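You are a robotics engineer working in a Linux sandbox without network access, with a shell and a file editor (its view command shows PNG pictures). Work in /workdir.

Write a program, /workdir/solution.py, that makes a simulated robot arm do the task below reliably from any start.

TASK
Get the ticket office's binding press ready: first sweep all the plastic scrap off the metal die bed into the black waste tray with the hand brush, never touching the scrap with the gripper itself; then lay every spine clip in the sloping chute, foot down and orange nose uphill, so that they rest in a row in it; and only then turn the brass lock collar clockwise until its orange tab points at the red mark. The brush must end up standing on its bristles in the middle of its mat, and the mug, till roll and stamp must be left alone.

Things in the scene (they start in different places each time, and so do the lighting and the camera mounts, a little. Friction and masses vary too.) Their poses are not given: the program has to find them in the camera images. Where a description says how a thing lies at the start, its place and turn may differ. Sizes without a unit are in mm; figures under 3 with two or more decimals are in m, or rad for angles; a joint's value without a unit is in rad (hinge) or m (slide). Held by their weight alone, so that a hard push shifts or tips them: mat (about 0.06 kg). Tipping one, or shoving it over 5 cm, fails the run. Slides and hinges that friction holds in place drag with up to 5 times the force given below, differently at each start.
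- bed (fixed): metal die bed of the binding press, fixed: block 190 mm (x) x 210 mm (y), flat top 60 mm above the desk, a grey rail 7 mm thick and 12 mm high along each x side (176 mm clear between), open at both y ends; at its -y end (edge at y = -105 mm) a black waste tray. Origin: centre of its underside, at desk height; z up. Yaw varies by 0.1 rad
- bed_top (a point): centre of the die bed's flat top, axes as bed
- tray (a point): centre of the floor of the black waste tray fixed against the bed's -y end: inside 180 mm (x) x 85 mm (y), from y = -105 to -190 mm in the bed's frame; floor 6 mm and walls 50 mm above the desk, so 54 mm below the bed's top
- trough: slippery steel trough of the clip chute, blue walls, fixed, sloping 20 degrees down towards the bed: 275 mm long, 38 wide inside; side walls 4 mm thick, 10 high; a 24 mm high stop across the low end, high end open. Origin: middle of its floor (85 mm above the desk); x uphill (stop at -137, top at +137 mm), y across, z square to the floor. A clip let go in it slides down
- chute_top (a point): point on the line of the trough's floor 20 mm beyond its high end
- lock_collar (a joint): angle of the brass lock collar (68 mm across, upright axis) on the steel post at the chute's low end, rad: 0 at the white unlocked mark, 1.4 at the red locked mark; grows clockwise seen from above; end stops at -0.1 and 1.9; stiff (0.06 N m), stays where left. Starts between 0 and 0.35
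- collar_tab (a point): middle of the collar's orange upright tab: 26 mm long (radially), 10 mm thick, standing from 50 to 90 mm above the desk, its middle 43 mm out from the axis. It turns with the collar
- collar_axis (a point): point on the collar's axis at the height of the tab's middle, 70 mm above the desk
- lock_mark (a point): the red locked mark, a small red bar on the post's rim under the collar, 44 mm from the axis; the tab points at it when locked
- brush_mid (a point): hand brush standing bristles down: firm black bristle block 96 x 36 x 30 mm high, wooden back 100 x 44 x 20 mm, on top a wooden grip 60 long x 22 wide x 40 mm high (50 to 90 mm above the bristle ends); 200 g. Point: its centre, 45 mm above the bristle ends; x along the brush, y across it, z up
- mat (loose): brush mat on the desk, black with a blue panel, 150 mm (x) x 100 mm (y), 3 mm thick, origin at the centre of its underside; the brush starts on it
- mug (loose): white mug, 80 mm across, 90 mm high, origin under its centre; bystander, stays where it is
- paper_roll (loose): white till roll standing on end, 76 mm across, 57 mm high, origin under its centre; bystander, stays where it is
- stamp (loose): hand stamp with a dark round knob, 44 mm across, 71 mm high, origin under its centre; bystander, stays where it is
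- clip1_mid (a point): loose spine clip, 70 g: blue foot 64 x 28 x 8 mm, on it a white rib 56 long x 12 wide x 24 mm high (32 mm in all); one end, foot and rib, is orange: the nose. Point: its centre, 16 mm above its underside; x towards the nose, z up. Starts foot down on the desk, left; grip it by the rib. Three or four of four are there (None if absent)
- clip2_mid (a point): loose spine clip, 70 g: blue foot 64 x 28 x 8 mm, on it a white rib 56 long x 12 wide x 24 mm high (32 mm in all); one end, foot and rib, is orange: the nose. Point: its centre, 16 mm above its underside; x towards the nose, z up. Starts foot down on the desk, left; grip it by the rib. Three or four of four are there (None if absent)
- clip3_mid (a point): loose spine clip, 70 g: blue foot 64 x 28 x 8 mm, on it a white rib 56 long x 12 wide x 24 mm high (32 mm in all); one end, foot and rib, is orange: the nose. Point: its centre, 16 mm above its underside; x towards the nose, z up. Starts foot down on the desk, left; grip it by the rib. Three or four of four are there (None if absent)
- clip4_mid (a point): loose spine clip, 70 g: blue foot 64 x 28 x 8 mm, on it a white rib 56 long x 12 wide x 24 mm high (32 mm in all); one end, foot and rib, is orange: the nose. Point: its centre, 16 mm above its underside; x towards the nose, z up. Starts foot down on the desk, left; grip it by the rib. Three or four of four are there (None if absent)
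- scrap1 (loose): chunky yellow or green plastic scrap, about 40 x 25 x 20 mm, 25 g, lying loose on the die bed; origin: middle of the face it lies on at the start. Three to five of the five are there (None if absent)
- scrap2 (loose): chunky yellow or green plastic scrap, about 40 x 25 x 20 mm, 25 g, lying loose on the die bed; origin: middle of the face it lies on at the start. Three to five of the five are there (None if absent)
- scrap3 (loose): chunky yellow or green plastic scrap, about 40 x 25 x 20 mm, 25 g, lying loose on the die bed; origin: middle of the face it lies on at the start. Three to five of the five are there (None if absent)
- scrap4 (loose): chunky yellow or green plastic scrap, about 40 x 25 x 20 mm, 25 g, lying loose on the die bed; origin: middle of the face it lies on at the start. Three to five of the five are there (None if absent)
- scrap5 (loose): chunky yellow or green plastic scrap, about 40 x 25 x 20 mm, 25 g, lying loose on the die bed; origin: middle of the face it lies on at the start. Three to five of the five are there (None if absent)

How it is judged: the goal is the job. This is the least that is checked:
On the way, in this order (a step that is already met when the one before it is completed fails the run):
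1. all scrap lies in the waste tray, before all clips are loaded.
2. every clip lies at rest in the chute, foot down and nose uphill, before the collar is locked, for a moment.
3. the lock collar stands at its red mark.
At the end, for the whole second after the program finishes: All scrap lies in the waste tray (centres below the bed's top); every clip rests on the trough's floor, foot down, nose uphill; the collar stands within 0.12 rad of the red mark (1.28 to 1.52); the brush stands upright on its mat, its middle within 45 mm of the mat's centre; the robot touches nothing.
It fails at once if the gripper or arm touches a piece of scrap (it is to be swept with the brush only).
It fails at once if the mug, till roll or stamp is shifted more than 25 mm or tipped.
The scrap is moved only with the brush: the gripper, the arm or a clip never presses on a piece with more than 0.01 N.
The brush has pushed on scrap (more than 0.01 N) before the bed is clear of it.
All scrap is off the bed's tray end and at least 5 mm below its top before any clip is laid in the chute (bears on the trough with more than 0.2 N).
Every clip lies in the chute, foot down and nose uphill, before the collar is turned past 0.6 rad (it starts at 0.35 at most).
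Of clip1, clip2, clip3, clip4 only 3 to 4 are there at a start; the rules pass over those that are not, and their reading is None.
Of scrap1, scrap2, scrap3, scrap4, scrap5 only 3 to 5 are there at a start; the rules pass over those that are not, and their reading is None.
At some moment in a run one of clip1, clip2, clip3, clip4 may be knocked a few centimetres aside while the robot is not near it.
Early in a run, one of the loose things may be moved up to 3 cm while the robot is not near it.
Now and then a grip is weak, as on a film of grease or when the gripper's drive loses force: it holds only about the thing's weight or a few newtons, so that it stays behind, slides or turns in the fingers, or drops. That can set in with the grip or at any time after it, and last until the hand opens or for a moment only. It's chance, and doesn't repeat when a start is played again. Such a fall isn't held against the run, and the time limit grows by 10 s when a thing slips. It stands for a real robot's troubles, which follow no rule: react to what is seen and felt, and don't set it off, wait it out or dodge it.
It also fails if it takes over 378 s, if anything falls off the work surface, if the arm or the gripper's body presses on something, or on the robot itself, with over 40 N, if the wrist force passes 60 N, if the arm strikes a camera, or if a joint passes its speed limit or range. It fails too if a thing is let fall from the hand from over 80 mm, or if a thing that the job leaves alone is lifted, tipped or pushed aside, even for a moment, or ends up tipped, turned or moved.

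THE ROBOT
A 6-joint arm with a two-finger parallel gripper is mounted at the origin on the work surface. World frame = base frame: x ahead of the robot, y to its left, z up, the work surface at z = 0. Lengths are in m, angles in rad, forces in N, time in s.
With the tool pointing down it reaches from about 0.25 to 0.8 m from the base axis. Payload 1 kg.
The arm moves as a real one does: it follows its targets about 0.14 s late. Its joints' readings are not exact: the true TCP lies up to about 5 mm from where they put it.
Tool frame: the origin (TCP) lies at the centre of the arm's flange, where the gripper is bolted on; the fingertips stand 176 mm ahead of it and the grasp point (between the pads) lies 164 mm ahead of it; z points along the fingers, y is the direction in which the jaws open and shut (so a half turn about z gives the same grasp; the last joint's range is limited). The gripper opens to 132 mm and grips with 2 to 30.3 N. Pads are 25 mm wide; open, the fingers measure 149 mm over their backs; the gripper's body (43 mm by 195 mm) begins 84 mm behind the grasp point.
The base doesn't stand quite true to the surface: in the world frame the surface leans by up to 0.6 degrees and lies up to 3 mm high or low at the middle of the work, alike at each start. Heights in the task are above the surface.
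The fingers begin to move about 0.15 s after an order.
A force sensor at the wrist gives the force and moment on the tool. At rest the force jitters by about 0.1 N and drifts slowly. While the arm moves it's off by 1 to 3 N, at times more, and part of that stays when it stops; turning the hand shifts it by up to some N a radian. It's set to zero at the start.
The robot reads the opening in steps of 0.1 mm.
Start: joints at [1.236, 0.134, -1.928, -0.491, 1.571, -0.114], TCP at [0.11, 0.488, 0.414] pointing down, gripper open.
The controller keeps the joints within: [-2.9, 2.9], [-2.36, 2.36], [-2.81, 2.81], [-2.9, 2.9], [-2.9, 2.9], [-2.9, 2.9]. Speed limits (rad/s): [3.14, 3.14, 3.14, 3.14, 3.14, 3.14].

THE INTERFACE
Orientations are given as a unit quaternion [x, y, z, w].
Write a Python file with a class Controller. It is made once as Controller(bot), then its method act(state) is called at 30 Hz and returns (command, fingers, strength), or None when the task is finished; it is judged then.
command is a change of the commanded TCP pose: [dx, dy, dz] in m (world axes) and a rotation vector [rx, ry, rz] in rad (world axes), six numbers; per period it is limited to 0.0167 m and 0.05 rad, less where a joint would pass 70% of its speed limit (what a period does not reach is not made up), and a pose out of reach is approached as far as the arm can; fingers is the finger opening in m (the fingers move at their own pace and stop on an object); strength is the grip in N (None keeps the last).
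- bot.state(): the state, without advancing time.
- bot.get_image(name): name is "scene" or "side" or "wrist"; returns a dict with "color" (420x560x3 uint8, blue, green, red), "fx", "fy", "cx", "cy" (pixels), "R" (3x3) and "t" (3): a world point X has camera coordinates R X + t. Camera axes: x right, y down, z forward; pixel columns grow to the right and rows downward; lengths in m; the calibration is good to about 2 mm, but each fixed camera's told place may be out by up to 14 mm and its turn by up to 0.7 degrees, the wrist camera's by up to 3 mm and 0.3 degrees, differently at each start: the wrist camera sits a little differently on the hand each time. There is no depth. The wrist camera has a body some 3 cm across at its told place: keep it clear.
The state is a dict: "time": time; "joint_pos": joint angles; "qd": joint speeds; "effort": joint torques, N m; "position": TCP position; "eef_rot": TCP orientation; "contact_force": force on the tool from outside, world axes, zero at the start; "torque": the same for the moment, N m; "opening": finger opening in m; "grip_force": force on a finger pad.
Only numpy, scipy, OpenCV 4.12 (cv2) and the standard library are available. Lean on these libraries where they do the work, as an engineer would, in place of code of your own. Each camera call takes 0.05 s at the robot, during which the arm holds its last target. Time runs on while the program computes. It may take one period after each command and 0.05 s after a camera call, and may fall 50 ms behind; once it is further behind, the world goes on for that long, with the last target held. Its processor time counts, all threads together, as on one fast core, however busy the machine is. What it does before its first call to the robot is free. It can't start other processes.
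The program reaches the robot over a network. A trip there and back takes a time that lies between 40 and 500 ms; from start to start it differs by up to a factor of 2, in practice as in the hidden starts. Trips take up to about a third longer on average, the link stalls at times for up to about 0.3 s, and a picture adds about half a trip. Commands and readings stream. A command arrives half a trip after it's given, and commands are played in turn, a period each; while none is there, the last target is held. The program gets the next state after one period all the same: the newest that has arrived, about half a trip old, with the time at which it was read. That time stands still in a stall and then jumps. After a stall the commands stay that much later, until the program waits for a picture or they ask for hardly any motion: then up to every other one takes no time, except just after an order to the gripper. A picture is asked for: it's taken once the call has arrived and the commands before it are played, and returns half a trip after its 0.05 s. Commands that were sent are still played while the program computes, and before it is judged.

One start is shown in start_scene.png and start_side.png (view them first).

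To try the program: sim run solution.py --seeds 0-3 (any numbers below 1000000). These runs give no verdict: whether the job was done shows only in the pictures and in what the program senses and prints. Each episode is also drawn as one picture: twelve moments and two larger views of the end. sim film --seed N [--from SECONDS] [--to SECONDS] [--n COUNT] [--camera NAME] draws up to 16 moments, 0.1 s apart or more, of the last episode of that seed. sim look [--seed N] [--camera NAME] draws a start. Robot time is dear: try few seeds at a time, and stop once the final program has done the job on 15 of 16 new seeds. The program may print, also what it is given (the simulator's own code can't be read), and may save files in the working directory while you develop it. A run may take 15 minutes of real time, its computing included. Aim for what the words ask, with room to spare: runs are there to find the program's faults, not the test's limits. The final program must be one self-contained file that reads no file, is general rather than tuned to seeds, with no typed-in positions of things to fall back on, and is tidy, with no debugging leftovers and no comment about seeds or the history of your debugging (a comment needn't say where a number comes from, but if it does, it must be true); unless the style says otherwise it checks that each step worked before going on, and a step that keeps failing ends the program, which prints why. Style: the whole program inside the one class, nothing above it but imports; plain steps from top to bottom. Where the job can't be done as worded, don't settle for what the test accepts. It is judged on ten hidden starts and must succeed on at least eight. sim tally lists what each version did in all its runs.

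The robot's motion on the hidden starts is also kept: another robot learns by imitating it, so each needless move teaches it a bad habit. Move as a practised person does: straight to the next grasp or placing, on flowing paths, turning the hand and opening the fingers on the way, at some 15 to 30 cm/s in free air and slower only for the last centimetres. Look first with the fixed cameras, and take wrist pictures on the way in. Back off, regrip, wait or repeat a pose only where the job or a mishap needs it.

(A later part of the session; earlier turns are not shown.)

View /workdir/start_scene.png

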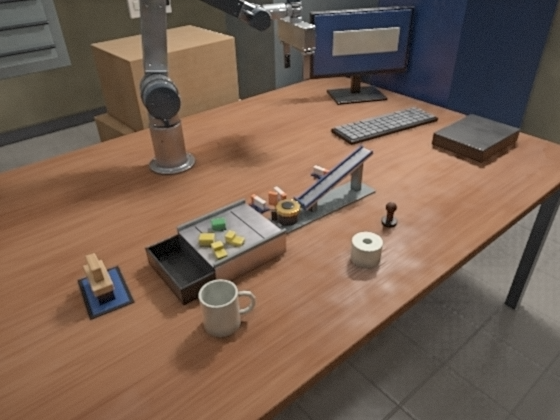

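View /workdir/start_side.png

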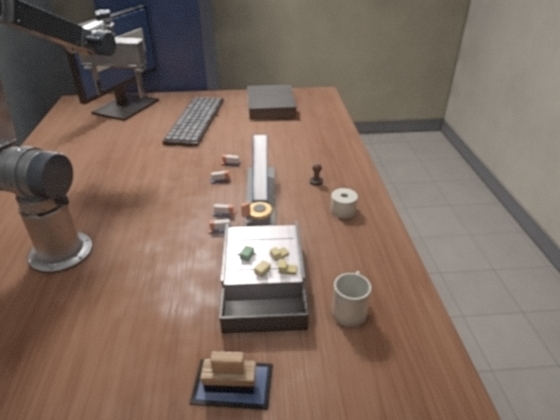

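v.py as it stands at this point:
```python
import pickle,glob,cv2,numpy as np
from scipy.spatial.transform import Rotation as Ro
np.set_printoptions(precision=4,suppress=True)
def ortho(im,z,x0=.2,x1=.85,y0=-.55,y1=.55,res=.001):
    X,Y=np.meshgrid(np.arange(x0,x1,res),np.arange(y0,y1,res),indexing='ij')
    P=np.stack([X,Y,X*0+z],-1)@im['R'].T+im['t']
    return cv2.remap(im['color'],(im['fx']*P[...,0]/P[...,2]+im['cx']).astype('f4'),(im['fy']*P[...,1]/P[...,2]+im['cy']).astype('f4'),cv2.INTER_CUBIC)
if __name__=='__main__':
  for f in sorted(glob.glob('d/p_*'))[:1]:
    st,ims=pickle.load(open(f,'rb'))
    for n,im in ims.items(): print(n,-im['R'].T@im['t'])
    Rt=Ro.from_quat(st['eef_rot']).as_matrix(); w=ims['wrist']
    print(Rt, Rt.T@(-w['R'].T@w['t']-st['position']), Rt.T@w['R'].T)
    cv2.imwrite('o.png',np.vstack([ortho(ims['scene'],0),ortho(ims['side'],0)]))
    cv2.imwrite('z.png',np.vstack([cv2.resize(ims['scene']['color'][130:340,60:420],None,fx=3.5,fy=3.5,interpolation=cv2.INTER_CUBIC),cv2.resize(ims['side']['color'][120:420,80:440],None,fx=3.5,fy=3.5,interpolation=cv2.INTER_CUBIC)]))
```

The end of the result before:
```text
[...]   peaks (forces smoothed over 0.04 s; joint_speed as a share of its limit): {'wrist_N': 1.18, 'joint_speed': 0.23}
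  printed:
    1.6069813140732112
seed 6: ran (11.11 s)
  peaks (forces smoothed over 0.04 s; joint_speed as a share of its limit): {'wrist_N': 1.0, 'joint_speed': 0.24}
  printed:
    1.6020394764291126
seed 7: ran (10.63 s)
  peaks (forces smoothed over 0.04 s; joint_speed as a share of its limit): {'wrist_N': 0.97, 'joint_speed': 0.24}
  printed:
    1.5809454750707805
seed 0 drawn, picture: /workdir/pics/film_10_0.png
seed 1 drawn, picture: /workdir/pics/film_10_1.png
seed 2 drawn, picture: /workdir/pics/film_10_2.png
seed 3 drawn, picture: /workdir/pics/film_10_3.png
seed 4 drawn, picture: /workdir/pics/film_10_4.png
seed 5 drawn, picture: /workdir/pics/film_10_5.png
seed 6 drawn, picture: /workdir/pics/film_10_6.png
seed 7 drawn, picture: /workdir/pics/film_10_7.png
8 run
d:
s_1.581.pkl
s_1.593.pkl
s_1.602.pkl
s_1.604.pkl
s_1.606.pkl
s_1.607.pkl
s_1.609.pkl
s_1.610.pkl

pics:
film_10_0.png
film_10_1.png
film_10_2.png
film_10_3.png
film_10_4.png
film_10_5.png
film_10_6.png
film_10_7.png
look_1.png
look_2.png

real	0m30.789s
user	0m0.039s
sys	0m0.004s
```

```bash
cd /workdir; cat > v2.py <<'E'
from v import *
D=[pickle.load(open(f,'rb')) for f in sorted(glob.glob('d/s_*'))]
def grid(L,c): 
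    L=L+[L[0]*0]*(-len(L)%c); return np.vstack([np.hstack(L[i:i+c]) for i in range(0,len(L),c)])
if __name__=='__main__':
  for k in ['scene','side','clips','collar','bed','brush']:
    cv2.imwrite('g_%s.png'%k,grid([d[0][k]['color'] for d in D],3))
  for ims,log in D[:3]:
    for k in ['w0','clips','collar','bed','brush','brush2']:
        w=ims[k]; p,q=w['cmd']; Rt=Ro.from_quat(q).as_matrix(); st=w['st']; Rs=Ro.from_quat(st['eef_rot']).as_matrix()
        print(k,round(st['time'],2),Rt.T@(-w['R'].T@w['t']-p),Rs.T@(-w['R'].T@w['t']-st['position']),st['position']-p,st['contact_force'],st['opening'],st['joint_pos'])
E
python3 v2.py
```

View /workdir/g_scene.png

View /workdir/g_side.png

View /workdir/g_clips.png

View /workdir/g_collar.png

View /workdir/g_bed.png

View /workdir/g_brush.png

```text
w0 1.19 [ 0.0737 -0.0066  0.0199] [ 0.0737 -0.0066  0.0199] [-0. -0.  0.] [ 0.122  -0.0144  0.0324] 0.13173600000000002 [ 1.2362  0.1344 -1.9293 -0.4906  1.5708 -0.1138]
clips 3.47 [ 0.0668 -0.0119  0.0173] [ 0.0679 -0.0114  0.0186] [-0.0011  0.0003  0.0012] [-0.308  -2.089  -0.0475] 0.06006 [ 0.4397  0.2053 -2.138  -0.7742  1.5699  0.4369]
collar 4.85 [ 0.0655 -0.0152  0.018 ] [ 0.0662 -0.0148  0.0192] [-0.0008  0.0005  0.0009] [-0.2536 -1.7632  0.1764] 0.050028 [ 0.0808  0.3829 -1.8867 -0.7023  1.5696  0.0835]
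bed 6.17 [ 0.0739 -0.0202  0.0241] [ 0.0738 -0.0196  0.0226] [ 0.0001  0.0008 -0.0014] [-0.5252 -1.5043 -0.3341] 0.06006 [-0.2498  0.344  -1.8733 -0.6449  1.5709 -0.248 ]
brush 8.22 [ 0.073  -0.0123  0.0166] [ 0.0733 -0.0118  0.0184] [-0.0004  0.0006  0.0016] [-0.2254 -1.8903 -0.1456] 0.06006 [-0.7648  0.7168 -1.3908 -0.5402  1.5723 -0.7634]
brush2 9.19 [ 0.0737 -0.0068  0.0187] [ 0.0737 -0.0066  0.0198] [0.     0.0002 0.0009] [-0.2587 -1.7065 -0.1559] 0.06006 [-0.7648  0.719  -1.3881 -0.5382  1.5724 -0.7647]
w0 1.69 [ 0.0737 -0.0066  0.0199] [ 0.0737 -0.0066  0.0198] [-0. -0. -0.] [-0.1252 -0.0056 -0.0265] 0.13173600000000002 [ 1.2362  0.1345 -1.9294 -0.4906  1.5708 -0.1138]
clips 4.12 [ 0.0668 -0.0119  0.0173] [ 0.0675 -0.0114  0.0186] [-0.0008  0.0004  0.0011] [-3.375   0.3973  0.124 ] 0.06006 [ 0.4395  0.2063 -2.1371 -0.7746  1.5698  0.4379]
collar 5.69 [ 0.0654 -0.0153  0.0181] [ 0.066  -0.0148  0.0192] [-0.0006  0.0005  0.0009] [-3.6353  0.1029 -0.0492] 0.050028 [ 0.0807  0.3832 -1.8858 -0.7011  1.5694  0.0814]
bed 7.15 [ 0.0739 -0.0192  0.0239] [ 0.0738 -0.0185  0.0232] [ 0.0001  0.0007 -0.0006] [-3.3614  0.3708  0.153 ] 0.06006 [-0.25    0.3429 -1.8728 -0.6445  1.5712 -0.2498]
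brush 9.38 [ 0.0729 -0.0105  0.0164] [ 0.0731 -0.0099  0.0183] [-0.0002  0.0006  0.0016] [-3.7331  0.3594  0.0397] 0.06006 [-0.7645  0.7171 -1.39   -0.5394  1.5724 -0.7641]
brush2 10.54 [ 0.0739 -0.0069  0.0187] [ 0.0737 -0.0066  0.0198] [0.0002 0.0003 0.0009] [-3.4571  0.3419  0.1874] 0.06006 [-0.7645  0.7191 -1.388  -0.5382  1.5724 -0.7648]
w0 1.49 [ 0.0737 -0.0066  0.0199] [ 0.0737 -0.0066  0.0199] [-0.  0. -0.] [0.0486 0.152  0.0977] 0.13173600000000002 [ 1.2362  0.1345 -1.9293 -0.4906  1.5708 -0.1138]
clips 3.73 [ 0.0668 -0.0118  0.0172] [ 0.0681 -0.0113  0.0185] [-0.0013  0.0003  0.0012] [ 1.4506 -2.5249  0.0975] 0.06006 [ 0.4399  0.2048 -2.1384 -0.7741  1.57    0.4364]
collar 5.15 [ 0.0655 -0.0153  0.018 ] [ 0.0661 -0.0149  0.0191] [-0.0008  0.0006  0.0009] [ 1.4068 -2.4246 -0.4701] 0.050028 [ 0.0808  0.383  -1.8865 -0.7022  1.5696  0.0831]
bed 6.46 [ 0.0739 -0.0202  0.0241] [ 0.0738 -0.0194  0.0224] [ 0.0001  0.001  -0.0016] [ 1.2326 -3.1979 -0.1186] 0.06006 [-0.2495  0.3444 -1.8735 -0.6452  1.5709 -0.2469]
brush 8.64 [ 0.0729 -0.0126  0.0157] [ 0.0733 -0.0122  0.0176] [-0.0004  0.0004  0.0017] [ 1.115  -2.421   0.3576] 0.06006 [-0.765   0.7168 -1.3902 -0.5395  1.5724 -0.7641]
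brush2 9.65 [ 0.0737 -0.0067  0.0187] [ 0.0737 -0.0066  0.0199] [-0.      0.0001  0.0009] [ 1.1697 -2.1835  0.157 ] 0.06006 [-0.7649  0.719  -1.3881 -0.5383  1.5724 -0.7648]
```

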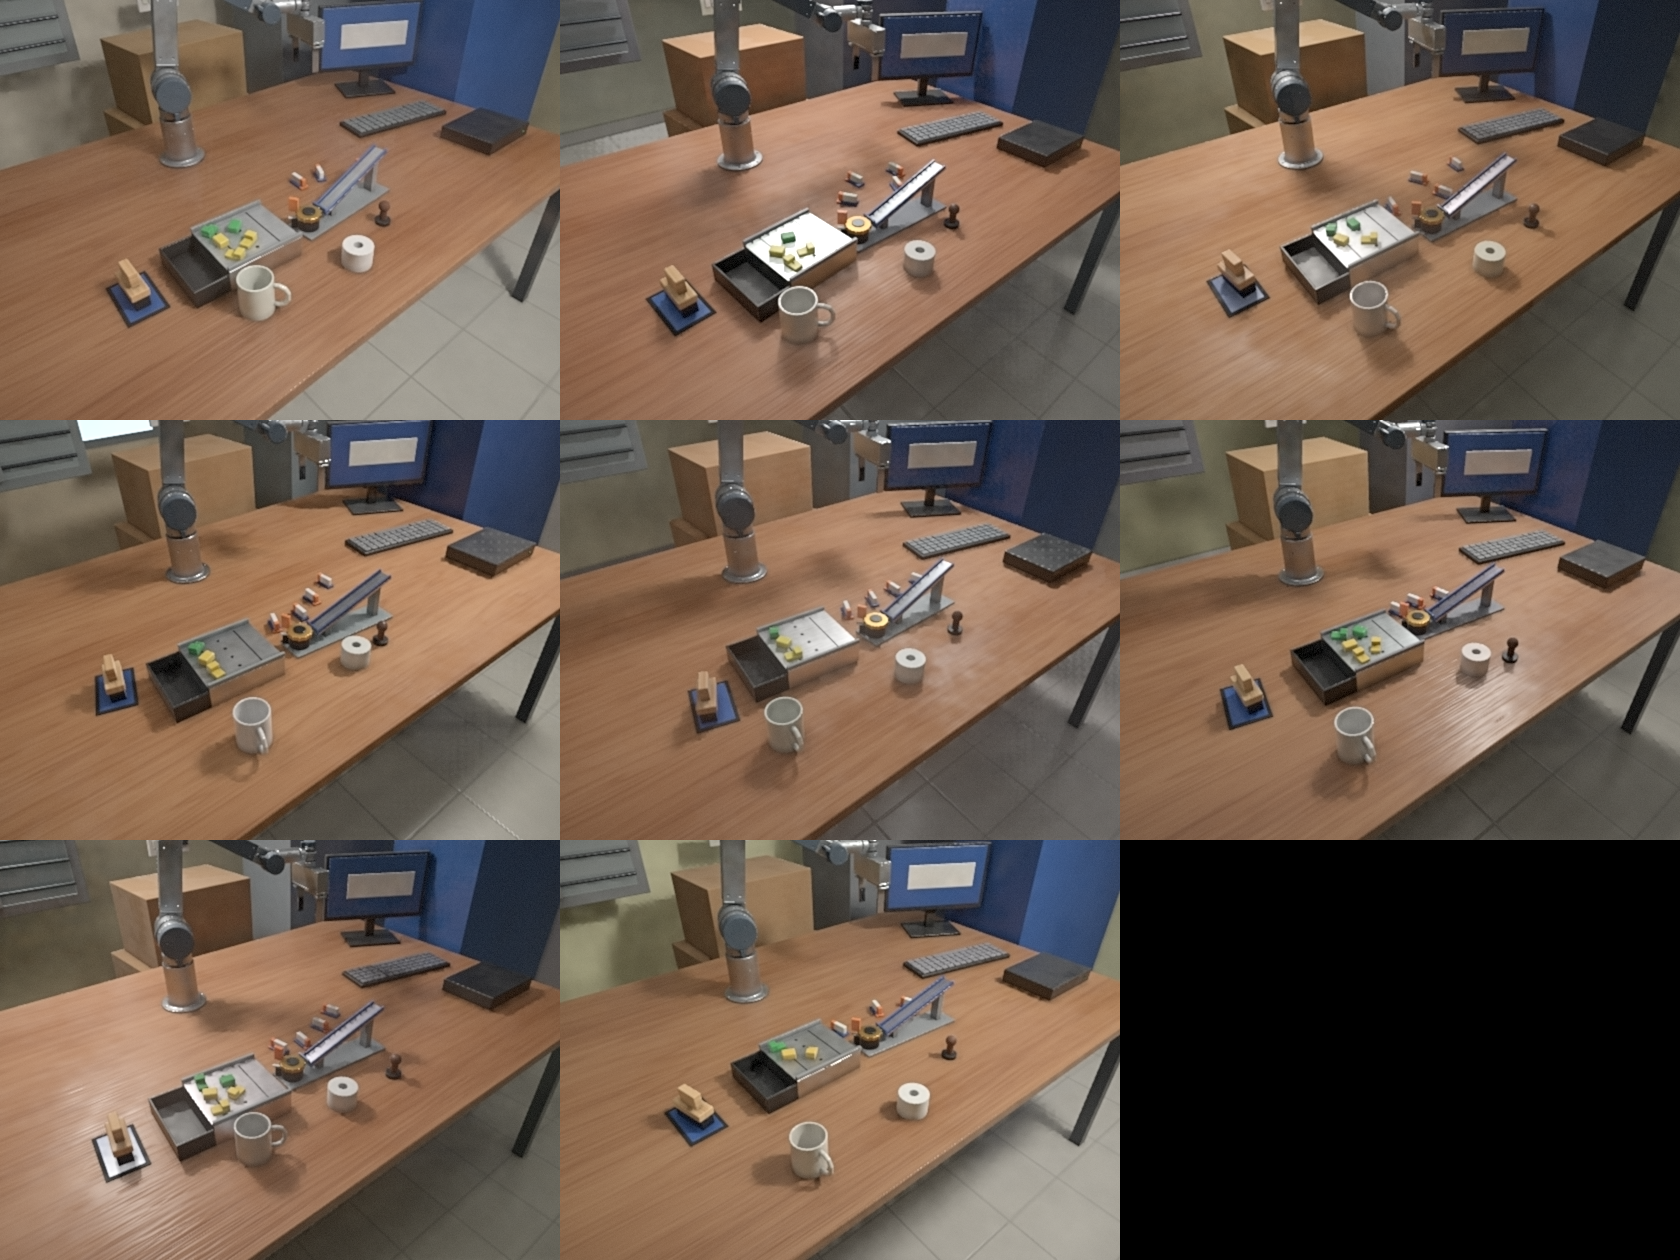

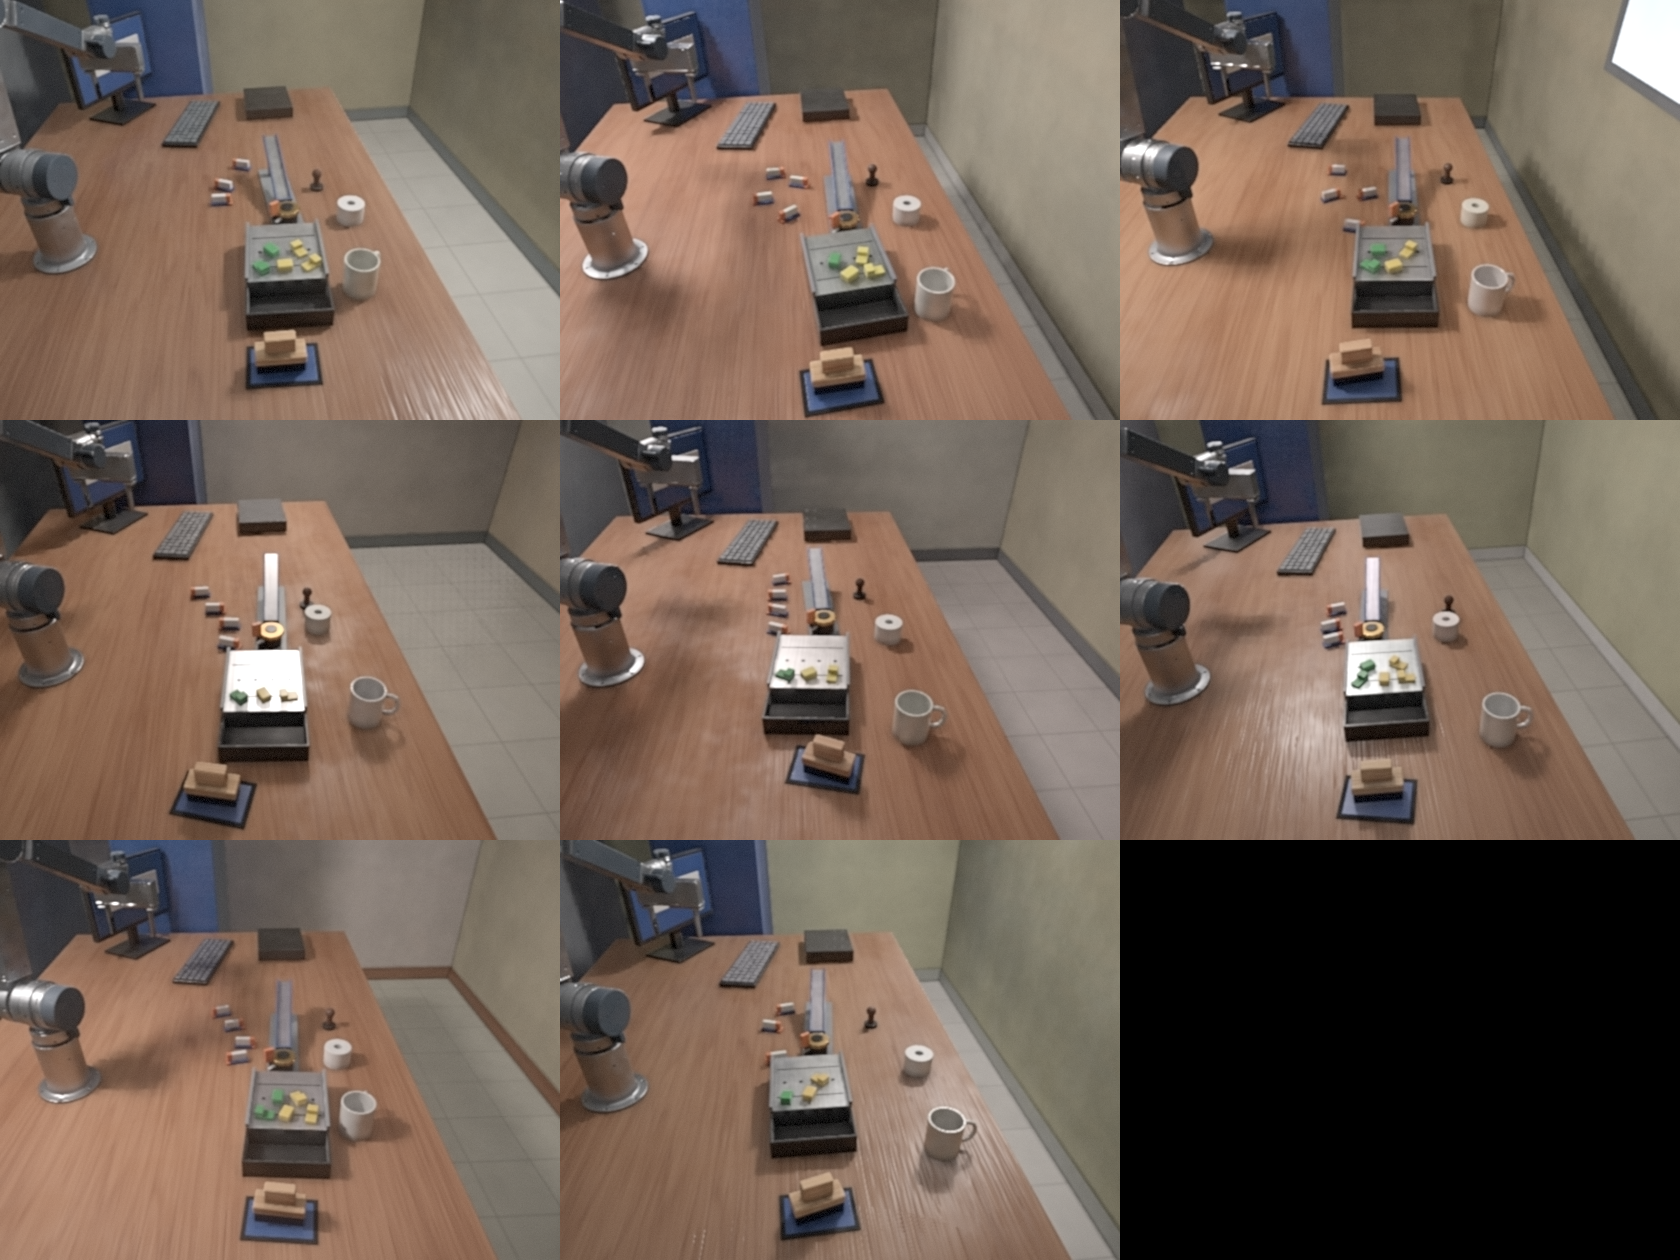

